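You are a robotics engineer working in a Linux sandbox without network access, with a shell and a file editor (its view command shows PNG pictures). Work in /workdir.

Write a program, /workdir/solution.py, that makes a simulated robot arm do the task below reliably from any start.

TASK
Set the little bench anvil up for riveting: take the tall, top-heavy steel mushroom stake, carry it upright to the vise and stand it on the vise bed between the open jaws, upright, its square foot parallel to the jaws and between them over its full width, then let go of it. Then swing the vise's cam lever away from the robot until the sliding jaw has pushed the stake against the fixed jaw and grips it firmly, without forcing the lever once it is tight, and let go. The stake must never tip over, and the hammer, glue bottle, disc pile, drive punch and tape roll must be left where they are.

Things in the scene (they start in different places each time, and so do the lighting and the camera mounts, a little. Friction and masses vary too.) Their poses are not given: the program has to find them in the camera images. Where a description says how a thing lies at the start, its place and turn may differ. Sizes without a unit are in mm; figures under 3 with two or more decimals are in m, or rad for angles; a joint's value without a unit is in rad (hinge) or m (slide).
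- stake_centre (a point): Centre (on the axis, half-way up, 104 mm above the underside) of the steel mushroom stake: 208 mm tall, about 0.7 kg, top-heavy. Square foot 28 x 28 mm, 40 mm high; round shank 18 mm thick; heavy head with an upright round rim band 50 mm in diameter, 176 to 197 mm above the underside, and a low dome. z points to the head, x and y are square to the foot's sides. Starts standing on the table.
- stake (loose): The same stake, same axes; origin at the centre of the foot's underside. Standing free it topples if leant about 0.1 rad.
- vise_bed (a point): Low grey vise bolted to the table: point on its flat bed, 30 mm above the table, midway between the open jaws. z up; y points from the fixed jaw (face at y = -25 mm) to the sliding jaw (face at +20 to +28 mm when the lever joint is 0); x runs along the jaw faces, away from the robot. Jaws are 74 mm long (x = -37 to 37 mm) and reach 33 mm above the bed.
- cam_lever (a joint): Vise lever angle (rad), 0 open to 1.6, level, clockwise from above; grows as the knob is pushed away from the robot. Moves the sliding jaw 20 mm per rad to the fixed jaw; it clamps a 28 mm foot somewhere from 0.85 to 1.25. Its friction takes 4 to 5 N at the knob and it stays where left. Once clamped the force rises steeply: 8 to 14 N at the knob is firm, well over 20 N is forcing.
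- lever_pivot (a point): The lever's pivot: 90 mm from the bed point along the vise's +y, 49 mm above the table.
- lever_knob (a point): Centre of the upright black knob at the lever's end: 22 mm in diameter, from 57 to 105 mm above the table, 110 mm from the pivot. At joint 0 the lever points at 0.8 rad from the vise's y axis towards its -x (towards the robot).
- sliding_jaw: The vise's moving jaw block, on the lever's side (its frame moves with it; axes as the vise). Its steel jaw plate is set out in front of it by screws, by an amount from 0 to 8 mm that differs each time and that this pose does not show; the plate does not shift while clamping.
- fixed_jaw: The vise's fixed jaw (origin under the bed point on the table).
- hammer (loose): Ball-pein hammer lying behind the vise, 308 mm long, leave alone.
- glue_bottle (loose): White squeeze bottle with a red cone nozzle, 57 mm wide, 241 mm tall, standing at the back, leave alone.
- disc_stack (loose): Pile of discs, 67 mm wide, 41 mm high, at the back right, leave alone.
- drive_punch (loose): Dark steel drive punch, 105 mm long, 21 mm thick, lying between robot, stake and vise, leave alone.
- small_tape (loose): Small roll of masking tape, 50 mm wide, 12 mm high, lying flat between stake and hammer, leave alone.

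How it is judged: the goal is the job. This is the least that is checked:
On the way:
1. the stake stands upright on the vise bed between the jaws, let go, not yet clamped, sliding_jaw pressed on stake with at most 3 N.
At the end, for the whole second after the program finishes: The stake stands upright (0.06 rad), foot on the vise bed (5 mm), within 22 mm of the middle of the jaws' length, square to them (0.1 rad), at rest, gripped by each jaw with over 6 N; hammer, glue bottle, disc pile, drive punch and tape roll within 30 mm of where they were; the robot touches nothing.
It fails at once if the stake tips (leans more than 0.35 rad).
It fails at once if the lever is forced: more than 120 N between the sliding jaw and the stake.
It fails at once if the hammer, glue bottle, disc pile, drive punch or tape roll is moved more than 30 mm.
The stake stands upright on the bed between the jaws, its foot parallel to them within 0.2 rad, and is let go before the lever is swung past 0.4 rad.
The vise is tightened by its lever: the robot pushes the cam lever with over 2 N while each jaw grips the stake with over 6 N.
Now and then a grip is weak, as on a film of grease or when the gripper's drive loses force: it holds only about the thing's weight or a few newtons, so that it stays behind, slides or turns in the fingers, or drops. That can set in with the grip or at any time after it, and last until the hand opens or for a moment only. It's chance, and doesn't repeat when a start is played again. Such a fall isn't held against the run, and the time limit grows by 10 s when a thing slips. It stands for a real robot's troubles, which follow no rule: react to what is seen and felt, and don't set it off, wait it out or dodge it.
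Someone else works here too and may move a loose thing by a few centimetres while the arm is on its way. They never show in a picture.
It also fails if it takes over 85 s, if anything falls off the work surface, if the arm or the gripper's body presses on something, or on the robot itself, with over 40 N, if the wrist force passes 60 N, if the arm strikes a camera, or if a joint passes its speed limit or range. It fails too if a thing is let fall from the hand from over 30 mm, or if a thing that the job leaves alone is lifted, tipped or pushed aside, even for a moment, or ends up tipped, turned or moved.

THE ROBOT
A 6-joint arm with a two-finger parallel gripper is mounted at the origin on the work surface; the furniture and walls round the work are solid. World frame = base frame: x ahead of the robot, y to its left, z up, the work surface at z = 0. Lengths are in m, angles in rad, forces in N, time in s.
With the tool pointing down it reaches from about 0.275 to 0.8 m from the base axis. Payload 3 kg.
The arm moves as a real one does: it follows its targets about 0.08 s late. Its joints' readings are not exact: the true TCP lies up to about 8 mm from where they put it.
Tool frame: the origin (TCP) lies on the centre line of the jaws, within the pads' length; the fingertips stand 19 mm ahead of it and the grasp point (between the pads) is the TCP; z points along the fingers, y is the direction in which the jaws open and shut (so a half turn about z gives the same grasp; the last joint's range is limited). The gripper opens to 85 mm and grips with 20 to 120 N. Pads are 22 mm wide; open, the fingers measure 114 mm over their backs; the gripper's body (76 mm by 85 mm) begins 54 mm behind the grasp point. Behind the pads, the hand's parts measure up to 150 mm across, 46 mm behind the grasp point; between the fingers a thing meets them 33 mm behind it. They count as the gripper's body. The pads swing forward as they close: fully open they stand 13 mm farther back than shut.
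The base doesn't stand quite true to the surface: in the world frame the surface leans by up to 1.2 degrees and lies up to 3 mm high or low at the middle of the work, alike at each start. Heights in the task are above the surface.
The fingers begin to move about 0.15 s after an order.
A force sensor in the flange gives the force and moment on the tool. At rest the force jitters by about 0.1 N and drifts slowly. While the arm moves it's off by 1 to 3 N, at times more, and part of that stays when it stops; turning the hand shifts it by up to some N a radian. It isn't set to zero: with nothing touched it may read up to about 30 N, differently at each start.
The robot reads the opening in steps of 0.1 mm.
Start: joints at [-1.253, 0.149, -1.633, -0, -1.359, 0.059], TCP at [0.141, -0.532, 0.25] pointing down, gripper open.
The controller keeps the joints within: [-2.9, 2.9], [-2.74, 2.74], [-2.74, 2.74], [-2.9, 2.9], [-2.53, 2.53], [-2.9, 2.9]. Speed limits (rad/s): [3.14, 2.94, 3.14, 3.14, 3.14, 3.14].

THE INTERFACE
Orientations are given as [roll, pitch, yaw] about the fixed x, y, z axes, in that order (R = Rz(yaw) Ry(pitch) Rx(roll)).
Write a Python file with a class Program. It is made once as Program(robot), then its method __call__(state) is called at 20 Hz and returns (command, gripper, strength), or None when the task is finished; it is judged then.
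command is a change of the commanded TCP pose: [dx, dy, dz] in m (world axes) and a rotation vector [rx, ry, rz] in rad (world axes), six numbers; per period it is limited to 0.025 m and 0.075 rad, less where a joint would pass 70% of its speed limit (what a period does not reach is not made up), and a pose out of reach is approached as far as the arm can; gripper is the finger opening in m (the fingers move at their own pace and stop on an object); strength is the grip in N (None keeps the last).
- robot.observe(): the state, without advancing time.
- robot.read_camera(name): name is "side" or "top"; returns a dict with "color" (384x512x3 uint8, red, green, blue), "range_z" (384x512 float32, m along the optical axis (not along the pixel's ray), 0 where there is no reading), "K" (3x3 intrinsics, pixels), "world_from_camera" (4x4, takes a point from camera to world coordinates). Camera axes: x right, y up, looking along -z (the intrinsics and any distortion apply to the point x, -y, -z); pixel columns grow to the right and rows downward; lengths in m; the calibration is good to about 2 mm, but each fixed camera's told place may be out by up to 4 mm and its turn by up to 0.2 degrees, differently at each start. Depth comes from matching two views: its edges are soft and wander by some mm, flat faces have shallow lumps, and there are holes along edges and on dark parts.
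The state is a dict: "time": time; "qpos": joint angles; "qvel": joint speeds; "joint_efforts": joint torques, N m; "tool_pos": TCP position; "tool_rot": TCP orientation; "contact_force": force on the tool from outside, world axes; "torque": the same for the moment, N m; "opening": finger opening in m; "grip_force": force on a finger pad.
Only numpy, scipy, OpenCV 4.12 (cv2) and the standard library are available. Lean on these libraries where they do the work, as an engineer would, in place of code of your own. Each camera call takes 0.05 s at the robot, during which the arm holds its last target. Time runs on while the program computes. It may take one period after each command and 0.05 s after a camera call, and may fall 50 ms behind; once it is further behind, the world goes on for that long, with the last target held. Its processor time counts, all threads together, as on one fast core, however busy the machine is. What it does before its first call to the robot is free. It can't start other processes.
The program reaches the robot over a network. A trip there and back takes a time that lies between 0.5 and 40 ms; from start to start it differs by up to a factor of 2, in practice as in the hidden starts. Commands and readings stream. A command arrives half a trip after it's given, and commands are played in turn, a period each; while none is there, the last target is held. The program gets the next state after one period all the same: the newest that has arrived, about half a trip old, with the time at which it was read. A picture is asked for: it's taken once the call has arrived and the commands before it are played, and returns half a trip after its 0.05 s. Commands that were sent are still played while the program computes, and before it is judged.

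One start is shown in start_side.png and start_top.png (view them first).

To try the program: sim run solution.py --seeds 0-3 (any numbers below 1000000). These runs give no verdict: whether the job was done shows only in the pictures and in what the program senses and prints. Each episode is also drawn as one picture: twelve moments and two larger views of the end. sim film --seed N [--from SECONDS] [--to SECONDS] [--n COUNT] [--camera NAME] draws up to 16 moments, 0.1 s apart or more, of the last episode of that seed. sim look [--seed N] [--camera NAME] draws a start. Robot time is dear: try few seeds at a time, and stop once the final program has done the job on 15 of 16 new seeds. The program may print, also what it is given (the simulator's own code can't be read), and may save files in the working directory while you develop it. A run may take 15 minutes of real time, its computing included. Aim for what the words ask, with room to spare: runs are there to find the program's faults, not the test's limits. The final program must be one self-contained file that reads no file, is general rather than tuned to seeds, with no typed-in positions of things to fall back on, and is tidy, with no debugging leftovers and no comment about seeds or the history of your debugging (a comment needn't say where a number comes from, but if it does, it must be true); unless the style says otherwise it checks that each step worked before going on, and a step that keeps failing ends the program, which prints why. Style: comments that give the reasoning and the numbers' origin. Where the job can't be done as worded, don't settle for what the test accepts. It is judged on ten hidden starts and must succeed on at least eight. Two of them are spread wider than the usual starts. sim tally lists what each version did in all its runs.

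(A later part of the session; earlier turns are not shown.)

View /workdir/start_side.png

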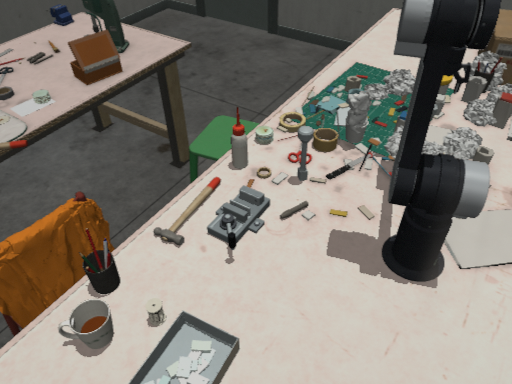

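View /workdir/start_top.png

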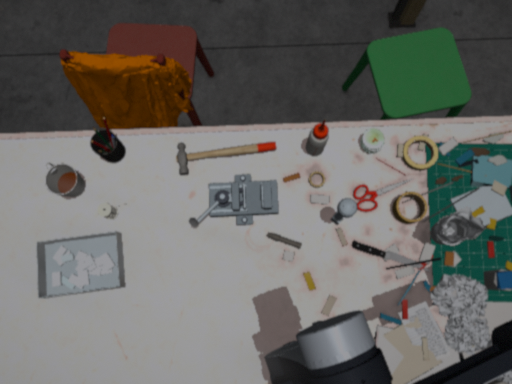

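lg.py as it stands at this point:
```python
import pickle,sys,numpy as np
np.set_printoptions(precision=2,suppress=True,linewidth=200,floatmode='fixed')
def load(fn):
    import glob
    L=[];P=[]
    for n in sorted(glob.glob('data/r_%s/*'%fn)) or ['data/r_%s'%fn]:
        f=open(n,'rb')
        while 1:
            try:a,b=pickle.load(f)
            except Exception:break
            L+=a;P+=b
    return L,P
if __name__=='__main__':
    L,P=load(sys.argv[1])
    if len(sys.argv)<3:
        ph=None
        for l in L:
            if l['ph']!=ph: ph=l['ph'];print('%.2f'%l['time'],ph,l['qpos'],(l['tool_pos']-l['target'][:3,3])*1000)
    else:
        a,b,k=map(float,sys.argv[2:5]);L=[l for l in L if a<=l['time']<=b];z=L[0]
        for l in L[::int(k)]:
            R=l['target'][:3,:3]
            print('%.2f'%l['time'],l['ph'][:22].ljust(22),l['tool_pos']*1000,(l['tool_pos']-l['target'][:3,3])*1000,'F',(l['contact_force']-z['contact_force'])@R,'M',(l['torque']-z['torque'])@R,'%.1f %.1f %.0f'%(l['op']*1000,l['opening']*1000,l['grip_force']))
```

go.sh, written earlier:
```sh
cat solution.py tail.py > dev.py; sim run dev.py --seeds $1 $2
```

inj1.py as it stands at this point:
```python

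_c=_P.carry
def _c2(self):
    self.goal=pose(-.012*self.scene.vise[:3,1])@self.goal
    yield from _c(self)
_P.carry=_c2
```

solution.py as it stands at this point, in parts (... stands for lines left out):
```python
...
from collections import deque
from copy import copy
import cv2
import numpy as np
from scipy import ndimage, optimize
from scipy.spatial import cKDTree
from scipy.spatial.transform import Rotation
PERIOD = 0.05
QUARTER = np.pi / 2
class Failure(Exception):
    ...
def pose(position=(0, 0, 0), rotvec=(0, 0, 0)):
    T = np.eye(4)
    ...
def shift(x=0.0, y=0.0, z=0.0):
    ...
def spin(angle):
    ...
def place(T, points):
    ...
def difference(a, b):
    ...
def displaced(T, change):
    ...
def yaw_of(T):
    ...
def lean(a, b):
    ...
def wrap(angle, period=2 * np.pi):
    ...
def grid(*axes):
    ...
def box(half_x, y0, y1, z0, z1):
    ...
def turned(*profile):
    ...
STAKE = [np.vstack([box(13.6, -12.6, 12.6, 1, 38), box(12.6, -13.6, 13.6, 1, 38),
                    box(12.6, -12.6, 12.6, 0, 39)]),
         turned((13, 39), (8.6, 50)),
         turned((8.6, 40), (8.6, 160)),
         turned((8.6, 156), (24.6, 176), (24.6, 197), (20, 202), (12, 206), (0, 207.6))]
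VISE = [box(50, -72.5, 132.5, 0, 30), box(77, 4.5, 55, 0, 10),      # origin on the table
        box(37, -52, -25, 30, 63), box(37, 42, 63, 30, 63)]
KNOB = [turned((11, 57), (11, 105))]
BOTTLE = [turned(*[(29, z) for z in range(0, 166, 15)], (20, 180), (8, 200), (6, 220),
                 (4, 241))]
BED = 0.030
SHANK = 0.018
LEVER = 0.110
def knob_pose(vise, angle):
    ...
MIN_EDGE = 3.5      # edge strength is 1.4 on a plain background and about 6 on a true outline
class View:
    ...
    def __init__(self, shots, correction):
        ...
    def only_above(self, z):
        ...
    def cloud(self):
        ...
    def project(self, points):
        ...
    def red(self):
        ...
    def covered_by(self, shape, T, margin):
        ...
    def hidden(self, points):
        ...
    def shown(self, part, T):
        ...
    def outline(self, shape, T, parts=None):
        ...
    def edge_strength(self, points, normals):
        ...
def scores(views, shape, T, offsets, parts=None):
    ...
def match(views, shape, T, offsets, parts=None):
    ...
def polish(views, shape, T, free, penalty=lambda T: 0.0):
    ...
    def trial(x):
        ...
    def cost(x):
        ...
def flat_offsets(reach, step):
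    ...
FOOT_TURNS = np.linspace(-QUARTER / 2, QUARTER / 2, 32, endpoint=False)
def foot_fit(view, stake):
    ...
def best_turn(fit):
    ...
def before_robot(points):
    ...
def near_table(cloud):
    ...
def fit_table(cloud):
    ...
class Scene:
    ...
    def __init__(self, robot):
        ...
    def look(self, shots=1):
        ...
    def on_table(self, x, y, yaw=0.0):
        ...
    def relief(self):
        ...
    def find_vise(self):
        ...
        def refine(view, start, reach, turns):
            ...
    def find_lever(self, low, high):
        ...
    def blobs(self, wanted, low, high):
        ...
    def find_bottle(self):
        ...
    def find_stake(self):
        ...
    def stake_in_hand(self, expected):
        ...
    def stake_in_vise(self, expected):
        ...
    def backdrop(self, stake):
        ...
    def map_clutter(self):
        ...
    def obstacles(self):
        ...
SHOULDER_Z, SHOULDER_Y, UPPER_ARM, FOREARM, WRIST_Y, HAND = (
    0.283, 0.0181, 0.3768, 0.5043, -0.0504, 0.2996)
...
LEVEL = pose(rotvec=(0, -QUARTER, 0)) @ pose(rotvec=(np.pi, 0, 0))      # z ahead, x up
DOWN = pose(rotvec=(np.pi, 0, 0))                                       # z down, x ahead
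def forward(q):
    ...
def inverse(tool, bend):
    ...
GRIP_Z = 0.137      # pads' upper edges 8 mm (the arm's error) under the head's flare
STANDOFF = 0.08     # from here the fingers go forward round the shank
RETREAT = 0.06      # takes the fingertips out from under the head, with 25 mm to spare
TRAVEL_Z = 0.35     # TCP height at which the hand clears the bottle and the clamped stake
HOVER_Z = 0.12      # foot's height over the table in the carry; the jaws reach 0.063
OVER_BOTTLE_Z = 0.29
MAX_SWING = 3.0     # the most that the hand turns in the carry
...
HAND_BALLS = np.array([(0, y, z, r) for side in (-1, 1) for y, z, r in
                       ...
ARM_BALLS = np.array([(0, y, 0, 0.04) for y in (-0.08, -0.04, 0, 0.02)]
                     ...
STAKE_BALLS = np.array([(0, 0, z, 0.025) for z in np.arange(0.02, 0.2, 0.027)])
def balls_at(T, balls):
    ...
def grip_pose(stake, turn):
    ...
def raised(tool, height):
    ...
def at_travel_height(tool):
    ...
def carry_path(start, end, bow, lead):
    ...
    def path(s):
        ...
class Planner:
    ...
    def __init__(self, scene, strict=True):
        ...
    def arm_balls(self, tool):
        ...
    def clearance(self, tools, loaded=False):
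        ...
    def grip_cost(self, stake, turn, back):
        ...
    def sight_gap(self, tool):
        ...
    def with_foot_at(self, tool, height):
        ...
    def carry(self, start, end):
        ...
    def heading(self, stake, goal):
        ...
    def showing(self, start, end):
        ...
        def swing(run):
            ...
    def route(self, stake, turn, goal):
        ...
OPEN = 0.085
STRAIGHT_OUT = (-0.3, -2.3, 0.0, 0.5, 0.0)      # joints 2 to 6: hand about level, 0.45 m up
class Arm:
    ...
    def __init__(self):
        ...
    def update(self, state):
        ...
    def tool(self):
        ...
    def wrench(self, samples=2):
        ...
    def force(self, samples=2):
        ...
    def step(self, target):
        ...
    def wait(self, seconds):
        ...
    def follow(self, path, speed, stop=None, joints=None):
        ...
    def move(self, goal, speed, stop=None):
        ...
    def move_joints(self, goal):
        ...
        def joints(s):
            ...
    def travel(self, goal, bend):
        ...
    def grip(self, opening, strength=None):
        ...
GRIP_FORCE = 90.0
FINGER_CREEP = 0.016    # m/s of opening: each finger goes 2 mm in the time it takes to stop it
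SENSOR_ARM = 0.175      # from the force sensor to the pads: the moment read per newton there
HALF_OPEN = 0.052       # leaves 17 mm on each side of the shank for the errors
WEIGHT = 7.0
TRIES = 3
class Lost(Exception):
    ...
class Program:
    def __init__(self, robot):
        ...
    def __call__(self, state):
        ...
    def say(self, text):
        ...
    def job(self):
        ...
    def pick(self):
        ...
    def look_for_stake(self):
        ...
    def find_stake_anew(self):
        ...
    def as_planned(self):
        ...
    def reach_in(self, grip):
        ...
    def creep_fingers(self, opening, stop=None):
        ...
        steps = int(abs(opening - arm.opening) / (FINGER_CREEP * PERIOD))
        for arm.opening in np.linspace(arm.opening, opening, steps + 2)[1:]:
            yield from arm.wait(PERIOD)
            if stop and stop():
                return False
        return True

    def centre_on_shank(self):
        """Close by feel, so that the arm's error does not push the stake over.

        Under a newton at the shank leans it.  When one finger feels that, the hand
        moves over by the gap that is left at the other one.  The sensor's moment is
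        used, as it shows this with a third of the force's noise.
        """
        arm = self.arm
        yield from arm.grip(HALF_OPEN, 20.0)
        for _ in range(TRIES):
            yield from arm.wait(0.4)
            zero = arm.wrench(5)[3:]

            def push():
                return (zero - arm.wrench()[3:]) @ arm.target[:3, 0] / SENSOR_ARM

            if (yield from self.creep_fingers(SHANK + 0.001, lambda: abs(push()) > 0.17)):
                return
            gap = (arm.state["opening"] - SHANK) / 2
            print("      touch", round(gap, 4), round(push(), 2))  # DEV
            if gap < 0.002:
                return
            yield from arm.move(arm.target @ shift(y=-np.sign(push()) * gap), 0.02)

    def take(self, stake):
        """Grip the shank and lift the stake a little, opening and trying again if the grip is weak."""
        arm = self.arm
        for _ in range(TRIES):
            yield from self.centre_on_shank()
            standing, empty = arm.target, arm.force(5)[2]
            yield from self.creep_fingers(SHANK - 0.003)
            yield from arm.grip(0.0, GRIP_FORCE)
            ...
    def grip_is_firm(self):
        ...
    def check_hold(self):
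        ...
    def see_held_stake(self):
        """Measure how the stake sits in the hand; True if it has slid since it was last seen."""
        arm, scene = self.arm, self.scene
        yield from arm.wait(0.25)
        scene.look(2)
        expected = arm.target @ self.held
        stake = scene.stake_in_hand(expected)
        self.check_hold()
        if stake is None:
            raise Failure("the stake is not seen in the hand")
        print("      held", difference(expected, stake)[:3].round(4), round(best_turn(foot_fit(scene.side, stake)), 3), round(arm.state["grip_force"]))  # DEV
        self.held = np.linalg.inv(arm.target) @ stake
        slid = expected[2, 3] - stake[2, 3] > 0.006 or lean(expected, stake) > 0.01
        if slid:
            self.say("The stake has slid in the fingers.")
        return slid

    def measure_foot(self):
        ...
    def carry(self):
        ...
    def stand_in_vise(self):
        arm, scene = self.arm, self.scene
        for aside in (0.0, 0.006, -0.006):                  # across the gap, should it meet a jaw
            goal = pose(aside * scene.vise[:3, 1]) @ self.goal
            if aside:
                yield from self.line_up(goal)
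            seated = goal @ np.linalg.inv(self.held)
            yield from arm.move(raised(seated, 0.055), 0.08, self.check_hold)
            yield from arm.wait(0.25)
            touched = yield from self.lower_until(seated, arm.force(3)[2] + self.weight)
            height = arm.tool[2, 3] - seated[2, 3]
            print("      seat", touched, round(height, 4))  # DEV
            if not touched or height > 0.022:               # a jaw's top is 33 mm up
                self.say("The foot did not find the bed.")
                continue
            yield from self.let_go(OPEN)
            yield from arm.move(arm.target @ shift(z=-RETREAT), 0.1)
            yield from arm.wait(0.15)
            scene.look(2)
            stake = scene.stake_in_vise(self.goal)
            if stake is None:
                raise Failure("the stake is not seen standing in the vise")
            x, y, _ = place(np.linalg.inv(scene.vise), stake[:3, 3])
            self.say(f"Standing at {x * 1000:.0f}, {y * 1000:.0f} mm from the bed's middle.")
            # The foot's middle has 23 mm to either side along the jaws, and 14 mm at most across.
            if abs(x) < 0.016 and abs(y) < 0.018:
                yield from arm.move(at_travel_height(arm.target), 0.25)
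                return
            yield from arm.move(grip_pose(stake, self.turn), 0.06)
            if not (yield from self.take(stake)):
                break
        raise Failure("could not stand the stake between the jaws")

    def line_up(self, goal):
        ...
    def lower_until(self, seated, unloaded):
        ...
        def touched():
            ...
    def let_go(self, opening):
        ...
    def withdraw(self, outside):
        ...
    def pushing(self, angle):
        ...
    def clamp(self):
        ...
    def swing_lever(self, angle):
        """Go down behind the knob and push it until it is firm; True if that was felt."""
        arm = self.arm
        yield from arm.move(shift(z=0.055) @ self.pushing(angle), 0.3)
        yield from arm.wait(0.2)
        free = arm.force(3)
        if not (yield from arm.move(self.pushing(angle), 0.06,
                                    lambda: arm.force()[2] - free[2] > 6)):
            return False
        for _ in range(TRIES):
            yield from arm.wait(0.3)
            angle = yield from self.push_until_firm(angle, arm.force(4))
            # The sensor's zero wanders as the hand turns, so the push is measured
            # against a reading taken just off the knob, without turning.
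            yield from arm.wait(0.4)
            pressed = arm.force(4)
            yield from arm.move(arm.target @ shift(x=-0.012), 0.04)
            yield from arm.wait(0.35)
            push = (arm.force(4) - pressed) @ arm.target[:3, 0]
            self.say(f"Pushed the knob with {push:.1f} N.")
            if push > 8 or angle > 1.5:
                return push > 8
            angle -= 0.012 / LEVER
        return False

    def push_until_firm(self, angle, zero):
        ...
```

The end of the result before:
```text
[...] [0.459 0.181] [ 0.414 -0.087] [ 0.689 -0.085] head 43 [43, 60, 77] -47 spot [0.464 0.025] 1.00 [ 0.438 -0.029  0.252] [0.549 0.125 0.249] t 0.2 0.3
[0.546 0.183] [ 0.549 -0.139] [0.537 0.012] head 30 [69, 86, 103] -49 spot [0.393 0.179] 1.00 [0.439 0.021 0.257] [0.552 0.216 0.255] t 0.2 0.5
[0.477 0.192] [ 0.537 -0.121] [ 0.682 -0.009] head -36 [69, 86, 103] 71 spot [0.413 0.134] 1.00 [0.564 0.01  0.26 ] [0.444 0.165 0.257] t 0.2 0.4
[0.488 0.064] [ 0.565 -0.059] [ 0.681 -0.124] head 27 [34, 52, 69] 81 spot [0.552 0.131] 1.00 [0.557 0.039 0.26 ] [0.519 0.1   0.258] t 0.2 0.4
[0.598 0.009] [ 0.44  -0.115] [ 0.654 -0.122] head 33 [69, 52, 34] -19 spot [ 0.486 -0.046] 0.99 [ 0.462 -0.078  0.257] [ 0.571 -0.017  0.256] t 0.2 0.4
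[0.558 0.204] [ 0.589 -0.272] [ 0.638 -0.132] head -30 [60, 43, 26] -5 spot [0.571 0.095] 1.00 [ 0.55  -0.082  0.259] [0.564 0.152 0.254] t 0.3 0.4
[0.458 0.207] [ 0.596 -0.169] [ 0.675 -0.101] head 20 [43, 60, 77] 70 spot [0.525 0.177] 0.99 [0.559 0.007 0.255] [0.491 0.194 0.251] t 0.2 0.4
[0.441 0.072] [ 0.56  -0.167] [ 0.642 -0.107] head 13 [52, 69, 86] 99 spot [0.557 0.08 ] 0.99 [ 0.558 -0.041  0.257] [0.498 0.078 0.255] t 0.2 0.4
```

```bash
cd /workdir; python3 - <<'E'
s=open('solution.py').read()
def sub(a,b):
    global s
    assert a in s,a
    s=s.replace(a,b)
sub('''            if gap < 0.002:
                return
''','''            if gap < 0.0015:
                return
            arm.opening = arm.state["opening"] + 0.002      # lets it stand straight again
''')
sub('''            yield from arm.wait(0.4)
            zero = arm.wrench(5)''','''            yield from arm.wait(0.45)
            zero = arm.wrench(5)''')
sub("The stake has slid in the fingers.","The stake has shifted in the fingers.")
open('solution.py','w').write(s)
E
sed -i 's/-.012/-.0135/; s/self.goal=pose/self.goal=pose/' inj1.py; sed -i 's/-.0135/.017/' inj1.py; cat solution.py tail.py inj1.py > dev1.py; rm -rf data/r_25*; (sim run dev1.py --seeds 13; sh go.sh 12,14,15) | grep -v "invise\|drawn"
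```

```text
seed 13: ran (45.06 s, 5.01 s of it while the program computed)
  peaks (forces smoothed over 0.04 s; joint_speed as a share of its limit): {'wrist_N': 7.64, 'joint_speed': 0.46}; upsets: ['stake was moved 32 mm at 7.5 s']
  printed:
    data/r_26390656/
      8.2 s  The stake is not where it was.
     19.8 s  Lifted 5.1 N.
          near 7.28 7.36 [-0.004  0.009]
          held [0.0007 0.0014 0.0009] 0.054 88
          near 7.5 7.58 [-0.003  0.004]
          held [-0.0001  0.0019  0.0013] 0.039 88
          near 7.87 7.89 [0.003 0.003]
          held [ 0.001  -0.0014 -0.0008] 0.029 88
          turn 0.043
          near 7.05 7.07 [0.01  0.003]
          held [ 0.0015 -0.0009  0.0008] 0.062 88
          seat True 0.0332
     34.7 s  The foot did not find the bed.
          near 6.85 6.89 [0.005 0.009]
          held [-0.     -0.0006 -0.0012] 0.097 88
          seat True 0.0305
     39.2 s  The foot did not find the bed.
          near 6.97 7.01 [-0.004  0.006]
          held [ 0.0008 -0.0007  0.001 ] -0.019 88
          seat True 0.0304
     43.8 s  The foot did not find the bed.
     43.8 s  Stopped: could not stand the stake between the jaws.
1 run
seed 12: ran (63.14 s, 3.35 s of it while the program computed)
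  peaks (forces smoothed over 0.04 s; joint_speed as a share of its limit): {'wrist_N': 12.57, 'joint_speed': 0.5}
  printed:
    data/r_26461529/
          touch 0.0045 0.2
          touch 0.0047 -0.25
     18.5 s  Lifted 7.5 N.
          near 7.76 7.84 [-0.01  -0.011]
          held [-0.0016  0.003   0.0006] 0.004 88
          near 7.93 8.13 [-0.017 -0.023]
          held [0.0005 0.0018 0.0003] 0.011 88
          near 7.9 8.1 [ 0.01  -0.015]
          held [ 0.0032 -0.0019  0.0002] 0.032 88
          turn 0.021
          held [-0.0007  0.0029 -0.0025] 0.0 88
          seat True -0.0001
     42.4 s  Standing at -5, -7 mm from the bed's middle.
     60.6 s  Pushed the knob with 11.5 N.
          final [-0.0057 -0.0113  0.03  ]
     61.6 s  Done: the stake is clamped, with the lever at 0.89 rad.
seed 14: ran (70.14 s, 3.51 s of it while the program computed)
  peaks (forces smoothed over 0.04 s; joint_speed as a share of its limit): {'wrist_N': 11.64, 'joint_speed': 0.47}
  printed:
    data/r_26461600/
     18.5 s  Lifted 6.5 N.
          near 7.17 7.38 [-0.01   0.015]
          held [ 0.0024  0.0074 -0.0045] 0.041 87
          near 6.9 7.22 [-0.008  0.027]
          held [-0.0017 -0.0011 -0.0007] -0.013 87
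     28.7 s  The stake has shifted in the fingers.
          near 7.28 7.3 [-0.008 -0.001]
          held [-0.0026  0.0024  0.0008] -0.015 87
          turn -0.008
          held [-0.0051  0.0039  0.0012] 0.0 87
          held [-0.0009  0.0024  0.0016] 0.0 87
          seat True -0.001
     47.1 s  Standing at -4, -5 mm from the bed's middle.
     67.6 s  Pushed the knob with 12.1 N.
          final [-0.0034 -0.0126  0.03  ]
     68.6 s  Done: the stake is clamped, with the lever at 1.01 rad.
seed 15: ran (62.57 s, 3.68 s of it while the program computed)
  peaks (forces smoothed over 0.04 s; joint_speed as a share of its limit): {'wrist_N': 11.53, 'joint_speed': 0.47}
  printed:
    data/r_26468254/
          touch 0.0032 -0.2
     16.6 s  Lifted 8.1 N.
          near 6.98 7.02 [0.001 0.005]
          held [ 0.0013  0.0007 -0.    ] 0.047 88
          near 7.04 7.08 [-0.     0.005]
          held [ 0.0017  0.001  -0.0003] 0.051 88
          near 7.19 7.21 [0.004 0.001]
          held [ 0.     -0.0003  0.002 ] -0.008 88
          turn 0.033
          near 6.44 6.44 [0.001 0.002]
          held [0.0006 0.     0.0007] -0.129 88
          seat True 0.0008
     36.4 s  Standing at 1, -4 mm from the bed's middle.
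     60.1 s  Pushed the knob with 10.2 N.
          final [ 0.001  -0.0149  0.03  ]
     61.1 s  Done: the stake is clamped, with the lever at 1.16 rad.
3 run
```

```bash
cd /workdir; python3 lg.py 26461529 12.4 18.5 2 | cut -c1-160; python3 lg.py 26461600 | cut -c1-44
```

```text
12.44 pick/take/centre_on_sh [ 484.35 -168.35  143.23] [0.36 0.35 0.59] F [0.00 0.00 0.00] M [0.00 0.00 0.00] 44.1 47.4 0
12.54 pick/take/centre_on_sh [ 484.35 -168.35  143.23] [0.36 0.35 0.59] F [ 0.20 -0.14 -0.07] M [-0.01  0.00 -0.01] 42.6 45.8 0
12.64 pick/take/centre_on_sh [ 484.35 -168.35  143.23] [0.35 0.35 0.59] F [-0.43 -0.29 -0.25] M [-0.01  0.01 -0.01] 41.0 44.2 0
12.74 pick/take/centre_on_sh [ 484.35 -168.35  143.23] [0.35 0.35 0.59] F [-0.03 -0.48  0.00] M [-0.01  0.01 -0.00] 39.4 42.6 0
12.84 pick/take/centre_on_sh [ 484.35 -168.34  143.23] [0.36 0.36 0.59] F [-0.19 -0.53 -0.16] M [-0.01  0.01 -0.01] 37.9 41.1 0
12.94 pick/take/centre_on_sh [ 484.35 -168.35  143.23] [0.35 0.35 0.59] F [ 0.03 -0.24 -0.23] M [-0.00  0.01 -0.01] 36.3 39.5 0
13.04 pick/take/centre_on_sh [ 484.35 -168.36  143.23] [0.35 0.34 0.59] F [ 0.00 -0.34  0.26] M [-0.02  0.00 -0.00] 34.7 37.9 0
13.14 pick/take/centre_on_sh [ 484.35 -168.35  143.23] [0.35 0.36 0.59] F [-0.09 -0.49 -0.09] M [-0.02  0.01 -0.01] 33.1 36.3 0
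13.24 pick/take/centre_on_sh [ 484.35 -168.36  143.23] [0.35 0.35 0.59] F [-0.22 -0.28 -0.10] M [-0.02  0.01 -0.01] 31.6 34.7 0
13.34 pick/take/centre_on_sh [ 484.35 -168.35  143.24] [0.36 0.35 0.60] F [-0.12 -0.46  0.11] M [-0.01  0.01 -0.01] 30.0 33.2 0
13.44 pick/take/centre_on_sh [ 484.35 -168.35  143.23] [0.36 0.35 0.59] F [ 0.16 -0.48 -0.08] M [-0.02  0.00 -0.01] 28.4 31.6 0
13.54 pick/take/centre_on_sh [ 484.35 -168.35  143.23] [0.35 0.35 0.60] F [-0.19 -0.23 -0.15] M [-0.02  0.01 -0.01] 26.9 30.0 0
13.64 pick/take/centre_on_sh [ 484.35 -168.36  143.24] [0.36 0.35 0.60] F [ 0.02 -0.17  0.01] M [-0.02  0.01 -0.01] 25.3 28.4 0
13.74 pick/take/centre_on_sh [ 484.31 -168.47  143.23] [0.36 0.13 0.60] F [ 0.16  0.06 -0.14] M [-0.05 -0.01  0.00] 28.9 26.9 0
13.84 pick/take/centre_on_sh [ 484.20 -168.79  143.23] [ 0.57 -0.93  0.61] F [ 0.15 -0.40  0.32] M [-0.05  0.00 -0.00] 28.9 25.3 0
13.94 pick/take/centre_on_sh [ 484.20 -168.80  143.24] [ 1.09 -2.15  0.65] F [ 0.35 -0.52  0.59] M [-0.06 -0.01  0.00] 28.9 28.5 0
14.04 pick/take/centre_on_sh [ 484.20 -168.80  143.24] [ 1.61 -3.36  0.67] F [ 0.23 -0.43  0.74] M [-0.07  0.00  0.00] 28.9 28.9 0
14.14 pick/take/centre_on_sh [ 483.56 -167.86  142.67] [ 1.29 -3.16  0.12] F [ 0.34 -0.28  1.07] M [-0.05 -0.02 -0.00] 28.9 28.9 0
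14.24 pick/take/centre_on_sh [ 482.45 -166.69  141.76] [ 0.22 -2.09 -0.79] F [1.47 1.96 0.81] M [-0.32  0.27 -0.04] 28.9 28.9 1
14.34 pick/take/centre_on_sh [ 481.86 -165.87  141.22] [-0.37 -1.27 -1.33] F [ 0.55 -0.29  0.88] M [-0.10  0.03 -0.01] 28.9 28.9 0
14.44 pick/take/centre_on_sh [ 481.81 -165.81  141.63] [-0.41 -1.21 -0.92] F [-1.03  0.71  0.83] M [-0.18 -0.16  0.01] 28.9 28.9 0
14.54 pick/take/centre_on_sh [ 481.88 -165.89  142.31] [-0.35 -1.29 -0.24] F [-0.59  0.30  0.64] M [-0.10 -0.07  0.00] 28.9 28.9 0
14.64 pick/take/centre_on_sh [ 481.89 -165.92  142.69] [-0.33 -1.32  0.14] F [-0.61 -0.04  1.02] M [-0.14 -0.09 -0.00] 28.9 28.9 0
14.74 pick/take/centre_on_sh [ 481.89 -165.91  142.84] [-0.33 -1.31  0.29] F [-0.56  0.10  0.99] M [-0.15 -0.11 -0.00] 27.4 28.9 0
14.84 pick/take/centre_on_sh [ 481.88 -165.90  142.90] [-0.35 -1.30  0.35] F [-0.74  0.08  0.92] M [-0.14 -0.11  0.01] 25.9 28.9 0
14.94 pick/take/centre_on_sh [ 481.95 -166.14  143.02] [-0.32 -1.44  0.47] F [-0.49  0.31  0.72] M [-0.12 -0.04 -0.01] 29.4 27.4 0
15.04 pick/take/centre_on_sh [ 481.96 -166.16  143.04] [-0.65 -0.67  0.47] F [-0.27 -0.39  0.73] M [-0.03 -0.02 -0.01] 29.4 26.0 0
15.14 pick/take/centre_on_sh [ 482.09 -165.79  143.05] [-1.07  0.97  0.45] F [-0.45 -0.25  0.75] M [-0.03  0.01 -0.02] 29.4 29.2 0
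15.24 pick/take/centre_on_sh [ 482.11 -165.78  143.06] [-1.60  2.26  0.43] F [-0.33  0.28  0.06] M [-0.07  0.02 -0.01] 29.4 29.4 0
15.34 pick/take/centre_on_sh [ 482.58 -166.42  143.45] [-1.47  2.40  0.81] F [-0.82 -0.58  0.51] M [-0.04 -0.01 -0.02] 29.4 29.4 0
15.44 pick/take/centre_on_sh [ 483.95 -168.40  144.68] [-0.14  0.53  2.04] F [-0.55 -1.06  1.54] M [-0.11 -0.00 -0.02] 29.4 29.4 0
15.54 pick/take/centre_on_sh [ 484.65 -169.42  145.28] [ 0.56 -0.49  2.64] F [ 0.26 -0.80  1.03] M [-0.08  0.01 -0.01] 29.4 29.4 0
15.64 pick/take/centre_on_sh [ 484.65 -169.41  144.65] [ 0.56 -0.48  2.01] F [ 0.17 -0.83  0.44] M [-0.08  0.00 -0.01] 29.4 29.4 0
15.74 pick/take/centre_on_sh [ 484.44 -168.68  143.82] [0.35 0.24 1.18] F [-0.09 -0.88  0.44] M [-0.05 -0.02 -0.01] 29.4 29.4 0
15.84 pick/take/centre_on_sh [ 484.42 -168.56  143.48] [0.33 0.37 0.83] F [-0.18 -0.68  0.31] M [-0.05 -0.00 -0.02] 29.4 29.4 0
15.94 pick/take/centre_on_sh [ 484.42 -168.50  143.34] [0.33 0.43 0.69] F [-0.35 -0.50  0.45] M [-0.04  0.00 -0.02] 27.9 29.4 0
16.04 pick/take/centre_on_sh [ 484.42 -168.43  143.27] [0.33 0.49 0.62] F [-0.13 -0.80  0.31] M [-0.05  0.01 -0.02] 26.4 29.4 0
16.14 pick/take/centre_on_sh [ 484.42 -168.41  143.23] [0.33 0.52 0.59] F [-0.03 -0.53  0.22] M [-0.05  0.00 -0.01] 25.0 27.9 0
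16.24 pick/take/centre_on_sh [ 484.45 -168.44  143.24] [0.36 0.49 0.60] F [ 0.08 -0.56  0.45] M [-0.07 -0.01 -0.00] 23.5 26.4 0
16.34 pick/take/centre_on_sh [ 484.45 -168.45  143.24] [0.35 0.48 0.60] F [ 0.40 -0.42  0.74] M [-0.08 -0.00 -0.00] 22.0 25.0 0
16.44 pick/take/centre_on_sh [ 484.44 -168.41  143.22] [0.35 0.51 0.58] F [-0.13 -0.94  1.05] M [-0.02 -0.03 -0.00] 20.5 23.5 0
16.54 pick/take/centre_on_sh [ 484.44 -168.43  143.23] [0.35 0.50 0.59] F [-0.08 -0.93  1.11] M [-0.04 -0.02 -0.01] 19.0 22.0 0
16.64 pick/take/creep_finger [ 484.45 -168.42  143.23] [0.35 0.51 0.59] F [-0.21 -0.97  0.86] M [-0.04 -0.01 -0.01] 17.7 20.5 0
16.74 pick/take/creep_finger [ 484.44 -168.42  143.23] [0.35 0.51 0.58] F [-0.23 -0.68  0.91] M [-0.05 -0.02 -0.01] 16.3 19.1 0
16.84 pick/take/creep_finger [ 484.39 -168.63  143.26] [0.30 0.30 0.61] F [0.53 0.19 0.73] M [-0.21  0.07 -0.10] 15.0 17.8 7
16.94 pick/take/grip         [ 484.20 -169.17  143.21] [ 0.10 -0.24  0.57] F [-1.58  0.42  1.09] M [-0.23 -0.29 -0.06] 0.0 17.0 30
17.04 pick/take/grip         [ 484.13 -169.34  143.20] [ 0.04 -0.42  0.56] F [-1.84  0.52  0.91] M [-0.24 -0.32 -0.07] 0.0 16.2 58
17.14 pick/take/grip         [ 484.12 -169.37  143.20] [ 0.03 -0.45  0.56] F [-2.34  0.41  0.72] M [-0.20 -0.37 -0.05] 0.0 15.5 87
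17.24 pick/take/move         [ 484.12 -169.37  143.20] [ 0.03 -0.44  0.40] F [-2.22  0.15  0.94] M [-0.19 -0.35 -0.05] 0.0 15.5 87
17.34 pick/take/move         [ 484.12 -169.37  143.20] [ 0.04 -0.47 -0.81] F [-2.33  0.21  0.80] M [-0.19 -0.36 -0.06] 0.0 15.5 87
17.44 pick/take/move         [ 484.12 -169.37  143.18] [ 0.06 -0.51 -3.12] F [-3.05  0.45  0.99] M [-0.21 -0.50 -0.08] 0.0 15.5 88
17.54 pick/take/move         [ 484.16 -169.09  143.40] [ 0.12 -0.29 -6.07] F [-7.89 -0.80  0.88] M [ 0.03 -1.32  0.00] 0.0 15.5 88
17.64 pick/take/move         [ 484.92 -170.18  146.84] [ 0.92 -1.44 -6.35] F [-8.03 -0.12  0.40] M [-0.08 -1.29 -0.02] 0.0 15.5 88
17.74 pick/take/move         [ 484.80 -169.99  152.10] [ 0.83 -1.32 -5.00] F [-8.25 -0.26  0.17] M [-0.06 -1.23 -0.03] 0.0 15.5 88
17.84 pick/take/move         [ 484.43 -169.51  156.44] [ 0.49 -0.90 -4.37] F [-8.08 -0.95 -0.19] M [-0.05 -1.25 -0.03] 0.0 15.5 88
17.94 pick/take/move         [ 484.25 -169.30  160.57] [ 0.34 -0.75 -3.41] F [-7.09 -0.80  0.73] M [-0.05 -1.24 -0.03] 0.0 15.5 88
18.04 pick/take/move         [ 484.18 -169.22  164.13] [ 0.29 -0.71 -2.15] F [-7.52 -0.77  0.47] M [-0.05 -1.24 -0.01] 0.0 15.5 88
18.14 pick/take/move         [ 484.10 -169.04  166.68] [ 0.22 -0.55 -0.81] F [-7.87 -0.13  0.74] M [-0.04 -1.21 -0.02] 0.0 15.5 88
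18.24 pick/take/wait         [ 483.98 -168.67  168.07] [ 0.10 -0.19  0.43] F [-7.84 -1.01  0.84] M [-0.07 -1.20 -0.03] 0.0 15.5 88
18.34 pick/take/wait         [ 483.95 -168.64  168.38] [ 0.07 -0.16  0.74] F [-7.85 -0.95  0.80] M [-0.06 -1.25 -0.03] 0.0 15.5 88
18.44 pick/take/wait         [ 483.95 -168.65  168.37] [ 0.07 -0.16  0.73] F [-7.54 -0.76  0.73] M [-0.06 -1.24 -0.02] 0.0 15.5 88
0.00 move/follow/step [-1.25  0.15 -1.63  0.
1.59 pick/travel/move_joints [-1.25  0.12 -1
9.88 pick/move/follow [ 0.42  0.74 -1.17  1.
11.37 pick/reach_in/move [ 0.41  1.05 -1.13 
13.29 pick/take/centre_on_shank [ 0.31  0.98
16.54 pick/take/creep_fingers [ 0.31  0.98 -
16.84 pick/take/grip [ 0.31  0.98 -1.26  1.7
17.19 pick/take/move [ 0.31  0.98 -1.26  1.7
18.19 pick/take/wait [ 0.31  0.94 -1.28  1.7
18.49 carry/measure_foot/move [ 0.31  0.93 -
20.43 carry/measure_foot/follow [ 0.31  0.78
26.63 carry/measure_foot/move [-0.23  0.18 -
26.88 carry/measure_foot/see_held_stake [-0.
27.13 carry/measure_foot/move [-0.23  0.18 -
28.43 carry/measure_foot/see_held_stake [-0.
28.68 carry/measure_foot/move [-0.05  0.00 -
30.23 carry/measure_foot/see_held_stake [ 0.
30.48 carry/move/follow [ 0.29 -0.13 -2.62 -
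31.53 carry/follow/step [ 0.29 -0.13 -2.62 -
36.73 carry/line_up/move [ 0.76  0.69 -1.47 
37.03 carry/line_up/see_held_stake [ 0.77  0
37.28 carry/line_up/move [ 0.78  0.70 -1.46 
37.88 carry/line_up/see_held_stake [ 0.78  0
38.13 carry/line_up/move [ 0.77  0.70 -1.46 
38.59 stand_in_vise/move/follow [ 0.76  0.70
39.29 stand_in_vise/wait/step [ 0.76  0.76 -
39.54 stand_in_vise/lower_until/move [ 0.76 
41.94 stand_in_vise/lower_until/step [ 0.76 
43.99 stand_in_vise/lower_until/wait [ 0.76 
44.24 stand_in_vise/let_go/creep_fingers [ 0
45.29 stand_in_vise/let_go/grip [ 0.76  0.87
46.04 stand_in_vise/move/follow [ 0.76  0.87
46.99 stand_in_vise/wait/step [ 0.83  0.94 -
47.14 stand_in_vise/move/follow [ 0.83  0.94
48.54 clamp/travel/move_joints [ 0.84  0.64 
54.99 clamp/swing_lever/move [ 0.72 -0.11 -1
56.09 clamp/swing_lever/wait [ 0.72  0.02 -1
56.29 clamp/swing_lever/move [ 0.72  0.02 -1
57.74 clamp/swing_lever/wait [ 0.72  0.10 -2
58.04 clamp/swing_lever/push_until_firm [ 0.
66.34 clamp/swing_lever/wait [ 0.73  0.41 -1
66.74 clamp/swing_lever/move [ 0.73  0.41 -1
67.29 clamp/swing_lever/wait [ 0.73  0.40 -1
67.64 clamp/move/follow [ 0.74  0.39 -1.68 -
68.44 clamp/wait/step [ 0.74  0.29 -1.60 -0.
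68.64  [ 0.74  0.29 -1.60 -0.02 -1.26  0.81]
```

```bash
cd /workdir; python3 - <<'E'
s=open('solution.py').read()
def rep(a,b,new):
    global s
    i=s.index(a);j=s.index(b,i);s=s[:i]+new+s[j:]
def sub(a,b):
    global s
    assert a in s,a
    s=s.replace(a,b)
rep("    def centre_on_shank","    def take(",'''    def centre_on_shank(self):
        """Close by feel, so that the arm's error does not push the stake over.

        Well under a newton at the shank leans it.  When one finger feels that, the hand
        moves towards that finger's side by the gap that is left.  The sensor's moment is
        used, as it shows this with a third of the force's noise.
        """
        arm = self.arm

        def push():
            """Along the tool's y, against the readings of 0.4 s ago, as the sensor drifts."""
            moments = np.array(arm.wrenches)[:, 3:] @ arm.target[:3, 0]
            return (moments[-11:-5].mean() - moments[-2:].mean()) / SENSOR_ARM

        yield from arm.grip(HALF_OPEN, 20.0)
        for settle in (0.2, 0.7, 0.7):
            yield from arm.wait(settle)
            if (yield from self.creep_fingers(SHANK + 0.001, lambda: abs(push()) > 0.15)):
                return
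            gap = (arm.state["opening"] - SHANK) / 2
            print("      touch", round(gap, 4), round(push(), 2))  # DEV
            if gap < 0.0015:
                return
            arm.opening = arm.state["opening"] + 0.002      # lets it stand straight again
            yield from arm.move(arm.target @ shift(y=np.sign(push()) * min(gap, 0.008)), 0.02)

''')
sub("for aside in (0.0, 0.006, -0.006):                  # across the gap, should it meet a jaw","for aside in (0.0, 0.006, -0.006, 0.012, -0.012):   # across the gap, should it meet a jaw")
sub("raised(seated, 0.055), 0.08","raised(seated, 0.052), 0.08")
open('solution.py','w').write(s)
E
cat > inj3.py <<'E'

_r=_P.reach_in
def _r2(self,grip):
    return (yield from _r(self,grip@shift(y=.008)))
_P.reach_in=_r2
_c=_P.carry
def _c2(self):
    self.goal=pose(.014*self.scene.vise[:3,1])@self.goal
    yield from _c(self)
_P.carry=_c2
E
cat solution.py tail.py inj3.py > dev1.py; (sim run dev1.py --seeds 16; sh go.sh 12,17) | grep -v "invise\|drawn"
```

```text
seed 16: ran (76.6 s, 5.7 s of it while the program computed)
  peaks (forces smoothed over 0.04 s; joint_speed as a share of its limit): {'wrist_N': 24.02, 'joint_speed': 0.47}; upsets: ['stake was moved 20 mm at 7.8 s']
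  printed:
    data/r_26595892/
      8.5 s  The stake is not where it was.
     21.3 s  Lifted 7.4 N.
          near 7.33 7.64 [-0.007  0.022]
          held [0.0017 0.0029 0.0025] 0.013 87
     24.0 s  The stake has shifted in the fingers.
          near 7.84 7.86 [-0. -0.]
          held [-0.0001 -0.0009 -0.0002] 0.019 87
          near 7.68 7.76 [-0.003  0.004]
          held [-0.0002 -0.0006  0.0019] -0.002 87
          turn 0.012
          near 6.85 6.92 [-0.001  0.007]
          held [-0.0003  0.0009 -0.0017] 0.001 87
          seat True 0.0353
     32.8 s  The foot did not find the bed.
          near 6.94 7.01 [-0.003  0.004]
          held [ 0.0011 -0.0021 -0.0006] 0.004 87
          seat True 0.0346
     37.0 s  The foot did not find the bed.
          near 6.93 6.98 [-0.001  0.005]
          held [-0.0003  0.      0.0004] 0.038 87
          seat True 0.0345
     41.2 s  The foot did not find the bed.
          near 7.13 7.15 [-0.001  0.001]
          held [ 0.0001 -0.0003 -0.0004] 0.01 87
          seat True 0.0346
     45.5 s  The foot did not find the bed.
          near 7.26 7.3 [-0.001  0.003]
          held [-0.0003  0.0003  0.0009] -0.005 87
          seat True 0.0034
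     54.9 s  Standing at 1, -4 mm from the bed's middle.
     74.1 s  Pushed the knob with 12.6 N.
          final [ 0.0013 -0.0139  0.03  ]
     75.1 s  Done: the stake is clamped, with the lever at 0.90 rad.
1 run
seed 12: ran (61.41 s, 3.27 s of it while the program computed)
  peaks (forces smoothed over 0.04 s; joint_speed as a share of its limit): {'wrist_N': 12.98, 'joint_speed': 0.49}
  printed:
    data/r_26711061/
          touch 0.0032 0.23
     17.2 s  Lifted 9.7 N.
          near 7.83 7.9 [-0.004 -0.   ]
          held [-0.0003  0.0023 -0.0021] -0.026 88
          near 8.04 8.11 [-0.003 -0.007]
          held [ 0.0015  0.0008 -0.0005] 0.008 88
          near 8.07 8.12 [ 0.006 -0.005]
          held [ 0.0034 -0.0022 -0.0008] 0.011 88
          turn 0.002
          held [-0.0005  0.0016 -0.0016] 0.0 88
          seat True 0.0002
     40.8 s  Standing at -4, -5 mm from the bed's middle.
     58.9 s  Pushed the knob with 11.3 N.
          final [-0.0037 -0.013   0.03  ]
     59.9 s  Done: the stake is clamped, with the lever at 0.90 rad.
seed 17: ran (61.82 s, 4.42 s of it while the program computed)
  peaks (forces smoothed over 0.04 s; joint_speed as a share of its limit): {'wrist_N': 17.1, 'joint_speed': 0.47}
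  printed:
    data/r_26713576/
     16.3 s  Lifted 6.2 N.
          near 6.51 6.59 [0.    0.007]
          held [-0.0007  0.0018 -0.0009] -0.067 88
          near 6.58 6.59 [-0.001  0.   ]
          held [ 0.0012 -0.001   0.0018] -0.064 88
          near 6.7 6.75 [0.004 0.001]
          held [-0.0008  0.0002 -0.0033] -0.081 88
          turn -0.07
          near 6.6 6.62 [0.001 0.002]
          held [-0.0008  0.0029  0.0007] -0.027 88
          near 6.48 6.51 [0.004 0.002]
          held [ 0.0018 -0.0033  0.0009] -0.024 88
          near 6.52 6.56 [0.001 0.002]
          held [-0.0009  0.0002 -0.0021] 0.001 88
          seat True 0.0001
     36.1 s  Standing at 1, -3 mm from the bed's middle.
     59.3 s  Pushed the knob with 12.4 N.
          final [ 0.0009 -0.0121  0.03  ]
     60.3 s  Done: the stake is clamped, with the lever at 1.26 rad.
2 run
```

```bash
cd /workdir; python3 lg.py 26595892 16.8 20.4 2 | cut -c1-160;python3 lg.py 26711061 13.2 16.2 2 | cut -c1-160
```

```text
16.81 pick/take/centre_on_sh [543.28 -49.65 141.20] [0.05 0.16 0.79] F [0.00 0.00 0.00] M [0.00 0.00 0.00] 52.0 58.5 0
16.91 pick/take/centre_on_sh [543.28 -49.63 141.19] [0.05 0.18 0.78] F [ 0.13  0.02 -0.47] M [ 0.00 -0.00 -0.00] 52.0 52.0 0
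17.01 pick/take/centre_on_sh [543.28 -49.64 141.19] [0.05 0.17 0.79] F [-0.07  0.16 -0.06] M [ 0.01 -0.00  0.01] 52.0 52.0 0
17.11 pick/take/centre_on_sh [543.27 -49.64 141.18] [0.05 0.17 0.78] F [-0.08  0.25  0.06] M [0.01 0.00 0.01] 52.0 52.0 0
17.21 pick/take/centre_on_sh [543.28 -49.63 141.19] [0.06 0.18 0.79] F [-0.05 -0.04 -0.22] M [ 0.01 -0.00  0.00] 51.2 52.0 0
17.31 pick/take/centre_on_sh [543.27 -49.63 141.19] [0.05 0.18 0.78] F [-0.30  0.16 -0.18] M [ 0.01 -0.00  0.01] 49.6 52.0 0
17.41 pick/take/centre_on_sh [543.27 -49.64 141.18] [0.05 0.17 0.78] F [-0.23  0.03 -0.20] M [ 0.01 -0.00  0.01] 48.1 51.3 0
17.51 pick/take/centre_on_sh [543.28 -49.64 141.19] [0.06 0.17 0.79] F [-0.19  0.03 -0.32] M [0.01 0.00 0.00] 46.5 49.7 0
17.61 pick/take/centre_on_sh [543.27 -49.64 141.19] [0.05 0.17 0.78] F [ 0.04  0.16 -0.22] M [ 0.00 -0.01  0.01] 44.9 48.1 0
17.71 pick/take/centre_on_sh [543.28 -49.64 141.18] [0.05 0.17 0.78] F [-0.06  0.17 -0.25] M [ 0.01 -0.02 -0.00] 43.4 46.5 0
17.81 pick/take/centre_on_sh [543.27 -49.64 141.19] [0.05 0.17 0.78] F [ 0.01  0.11 -0.24] M [ 0.00 -0.01  0.01] 41.8 44.9 0
17.91 pick/take/centre_on_sh [543.28 -49.64 141.19] [0.05 0.17 0.79] F [-0.13  0.14 -0.19] M [-0.00 -0.01  0.00] 40.2 43.4 0
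18.01 pick/take/centre_on_sh [543.28 -49.64 141.19] [0.05 0.17 0.78] F [-0.37  0.10 -0.08] M [ 0.00 -0.02  0.01] 38.6 41.8 0
18.11 pick/take/centre_on_sh [543.28 -49.64 141.19] [0.05 0.17 0.79] F [ 0.15  0.10 -0.22] M [-0.01 -0.01  0.00] 37.1 40.2 0
18.21 pick/take/centre_on_sh [543.28 -49.65 141.19] [0.05 0.16 0.79] F [-0.14  0.07  0.01] M [-0.00 -0.01  0.01] 35.5 38.6 0
18.31 pick/take/centre_on_sh [543.27 -49.64 141.19] [0.04 0.17 0.79] F [-0.31 -0.06 -0.15] M [ 0.00 -0.01  0.00] 33.9 37.1 0
18.41 pick/take/centre_on_sh [543.28 -49.64 141.19] [0.05 0.17 0.79] F [ 0.06  0.31 -0.23] M [-0.00 -0.01  0.00] 32.4 35.5 0
18.51 pick/take/centre_on_sh [543.27 -49.65 141.20] [0.05 0.16 0.79] F [-0.26  0.01 -0.15] M [-0.01 -0.01  0.00] 30.8 33.9 0
18.61 pick/take/centre_on_sh [543.27 -49.64 141.19] [0.05 0.17 0.78] F [-0.15  0.28 -0.20] M [-0.00 -0.00  0.01] 29.2 32.3 0
18.71 pick/take/centre_on_sh [543.27 -49.64 141.18] [0.05 0.17 0.78] F [-0.14  0.09 -0.02] M [ 0.01 -0.00 -0.00] 27.6 30.8 0
18.81 pick/take/centre_on_sh [543.27 -49.64 141.18] [0.05 0.18 0.78] F [ 0.02 -0.02 -0.11] M [ 0.00 -0.01  0.01] 26.1 29.3 0
18.91 pick/take/centre_on_sh [543.27 -49.64 141.19] [0.05 0.17 0.78] F [ 0.23 -0.24 -0.00] M [ 0.01 -0.00  0.01] 24.5 27.7 0
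19.01 pick/take/centre_on_sh [543.28 -49.64 141.19] [0.06 0.17 0.79] F [ 0.00 -0.05  0.23] M [0.01 0.02 0.01] 22.9 26.1 0
19.11 pick/take/centre_on_sh [543.29 -49.65 141.20] [0.06 0.16 0.79] F [ 0.19 -0.12  0.05] M [0.02 0.00 0.01] 21.4 24.5 0
19.21 pick/take/centre_on_sh [543.28 -49.64 141.20] [0.05 0.17 0.79] F [ 0.08 -0.12  0.06] M [0.02 0.01 0.01] 19.8 23.0 0
19.31 pick/take/creep_finger [543.28 -49.64 141.21] [0.06 0.17 0.81] F [ 0.12 -0.21  0.55] M [0.04 0.01 0.01] 18.3 21.4 0
19.41 pick/take/creep_finger [543.28 -49.64 141.20] [0.06 0.17 0.79] F [-0.08  0.16  0.40] M [0.02 0.01 0.00] 17.0 19.8 0
19.51 pick/take/creep_finger [543.27 -49.64 141.18] [0.04 0.17 0.78] F [ 0.28 -0.42  0.17] M [0.09 0.03 0.06] 15.7 18.5 3
19.61 pick/take/grip         [543.28 -49.62 141.08] [0.05 0.19 0.68] F [-4.55 -0.24  0.38] M [ 0.11 -0.86 -0.05] 0.0 17.3 16
19.71 pick/take/grip         [543.40 -49.63 141.00] [0.17 0.18 0.60] F [-1.03  0.26 -0.13] M [-0.04 -0.17 -0.08] 0.0 16.6 42
19.81 pick/take/grip         [543.40 -49.63 141.00] [0.17 0.18 0.59] F [-0.91 -0.06  0.12] M [ 0.00 -0.15 -0.06] 0.0 15.4 87
19.91 pick/take/grip         [543.40 -49.63 140.99] [0.17 0.18 0.59] F [-0.32  0.23  0.04] M [-0.02 -0.13 -0.07] 0.0 15.4 87
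20.01 pick/take/move         [543.40 -49.62 141.00] [ 0.18  0.17 -0.02] F [-0.53  0.44  0.12] M [-0.01 -0.12 -0.07] 0.0 15.4 87
20.11 pick/take/move         [543.40 -49.63 141.01] [ 0.19  0.13 -1.78] F [-0.44  0.15 -0.05] M [-0.02 -0.13 -0.06] 0.0 15.4 87
20.21 pick/take/move         [543.39 -49.62 141.00] [ 0.21  0.08 -4.55] F [-1.23  0.45 -0.06] M [-0.00 -0.21 -0.07] 0.0 15.4 87
20.31 pick/take/move         [543.57 -49.72 142.30] [ 0.41 -0.09 -6.74] F [-7.46 -0.03  0.17] M [ 0.07 -1.39  0.01] 0.0 15.4 87
13.24 pick/take/centre_on_sh [ 484.35 -168.36  143.24] [0.36 0.34 0.60] F [0.00 0.00 0.00] M [0.00 0.00 0.00] 27.6 30.8 0
13.34 pick/take/centre_on_sh [ 484.35 -168.35  143.23] [0.36 0.35 0.59] F [ 0.10 -0.17  0.20] M [-0.00  0.00  0.00] 26.1 29.3 0
13.44 pick/take/centre_on_sh [ 484.35 -168.36  143.23] [0.36 0.34 0.59] F [ 0.39 -0.05 -0.01] M [-0.03  0.00 -0.01] 24.5 27.7 0
13.54 pick/take/centre_on_sh [ 484.24 -168.64  143.22] [0.24 0.06 0.58] F [ 0.01 -0.43 -0.08] M [-0.00  0.00  0.00] 22.9 26.1 0
13.64 pick/take/centre_on_sh [ 484.18 -168.87  143.24] [ 0.15 -0.08  0.60] F [0.45 0.42 0.22] M [-0.05 -0.01  0.01] 26.5 24.5 0
13.74 pick/take/centre_on_sh [ 484.16 -168.89  143.22] [-0.15  0.56  0.57] F [0.49 0.04 0.33] M [-0.03 -0.02  0.01] 26.5 23.0 0
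13.84 pick/take/centre_on_sh [ 484.24 -169.01  143.27] [-0.51  1.44  0.59] F [ 0.63 -0.38  0.59] M [-0.04  0.01 -0.01] 26.5 26.2 0
13.94 pick/take/centre_on_sh [ 484.76 -170.38  143.28] [-0.37  0.95  0.59] F [ 0.69 -0.27  0.85] M [-0.07 -0.01  0.02] 26.5 26.4 0
14.04 pick/take/centre_on_sh [ 485.20 -171.92  143.32] [-0.08 -0.25  0.62] F [ 0.15 -0.51  1.24] M [-0.06 -0.01  0.00] 26.5 26.4 0
14.14 pick/take/centre_on_sh [ 485.43 -172.69  143.39] [ 0.16 -1.01  0.68] F [ 0.47 -0.28  1.13] M [-0.07 -0.03  0.00] 26.5 26.4 0
14.24 pick/take/centre_on_sh [ 485.45 -172.74  143.40] [ 0.17 -1.07  0.70] F [ 0.46 -0.57  0.90] M [-0.06 -0.02  0.01] 26.5 26.4 0
14.34 pick/take/centre_on_sh [ 485.45 -172.73  143.39] [ 0.17 -1.06  0.69] F [ 0.57 -0.86  0.93] M [-0.06 -0.03  0.01] 26.5 26.4 0
14.44 pick/take/centre_on_sh [ 485.45 -172.74  143.40] [ 0.17 -1.06  0.69] F [ 0.30 -0.54  0.90] M [-0.06 -0.02  0.01] 26.5 26.4 0
14.54 pick/take/centre_on_sh [ 485.32 -172.20  143.25] [ 0.05 -0.53  0.55] F [ 0.23 -0.43  0.69] M [-0.04 -0.01  0.00] 26.5 26.4 0
14.64 pick/take/centre_on_sh [ 485.30 -172.14  143.23] [ 0.03 -0.46  0.52] F [ 0.17 -0.56  0.88] M [-0.05 -0.00  0.01] 26.5 26.4 0
14.74 pick/take/centre_on_sh [ 485.31 -172.15  143.23] [ 0.03 -0.47  0.53] F [ 0.43 -0.63  0.73] M [-0.06 -0.00 -0.00] 26.5 26.4 0
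14.84 pick/take/centre_on_sh [ 485.31 -172.14  143.24] [ 0.03 -0.47  0.53] F [ 0.13 -0.68  0.67] M [-0.05 -0.01 -0.01] 25.0 26.4 0
14.94 pick/take/centre_on_sh [ 485.31 -172.14  143.23] [ 0.03 -0.46  0.53] F [ 0.13 -0.31  0.68] M [-0.05 -0.01 -0.00] 23.5 26.4 0
15.04 pick/take/centre_on_sh [ 485.31 -172.14  143.23] [ 0.03 -0.46  0.53] F [ 0.33 -0.54  0.66] M [-0.04 -0.00  0.00] 22.0 25.0 0
15.14 pick/take/centre_on_sh [ 485.31 -172.15  143.24] [ 0.03 -0.47  0.54] F [ 0.21 -0.40  0.72] M [-0.03  0.00 -0.00] 20.5 23.5 0
15.24 pick/take/centre_on_sh [ 485.31 -172.15  143.24] [ 0.03 -0.48  0.54] F [ 0.11 -0.62  0.55] M [-0.04 -0.00 -0.01] 19.0 22.0 0
15.34 pick/take/creep_finger [ 485.27 -172.00  143.20] [-0.00 -0.33  0.50] F [-0.25 -0.64  0.77] M [-0.05  0.00  0.00] 17.7 20.5 0
15.44 pick/take/creep_finger [ 485.22 -171.77  143.14] [-0.06 -0.10  0.44] F [0.09 0.11 1.00] M [-0.21 -0.01 -0.01] 16.3 19.1 0
15.54 pick/take/creep_finger [ 485.23 -171.81  143.12] [-0.04 -0.14  0.42] F [1.90 0.66 1.19] M [-0.27  0.24 -0.00] 15.0 17.7 4
15.64 pick/take/grip         [ 485.23 -171.82  143.13] [-0.04 -0.14  0.42] F [2.17 0.66 0.46] M [-0.26  0.30 -0.02] 0.0 17.0 30
15.74 pick/take/grip         [ 485.23 -171.82  143.13] [-0.05 -0.14  0.43] F [2.32 0.40 0.23] M [-0.26  0.31 -0.03] 0.0 16.2 58
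15.84 pick/take/grip         [ 485.23 -171.81  143.13] [-0.05 -0.13  0.42] F [2.32 0.41 0.23] M [-0.25  0.33 -0.04] 0.0 15.5 88
15.94 pick/take/move         [ 485.23 -171.81  143.11] [-0.05 -0.14  0.25] F [2.11 0.57 0.50] M [-0.24  0.32 -0.05] 0.0 15.5 88
16.04 pick/take/move         [ 485.23 -171.81  143.13] [-0.04 -0.16 -0.94] F [2.30 0.32 0.32] M [-0.25  0.32 -0.03] 0.0 15.5 88
16.14 pick/take/move         [ 485.23 -171.83  143.13] [-0.02 -0.22 -3.24] F [2.28 1.49 0.21] M [-0.38  0.28 -0.15] 0.0 15.5 88
```

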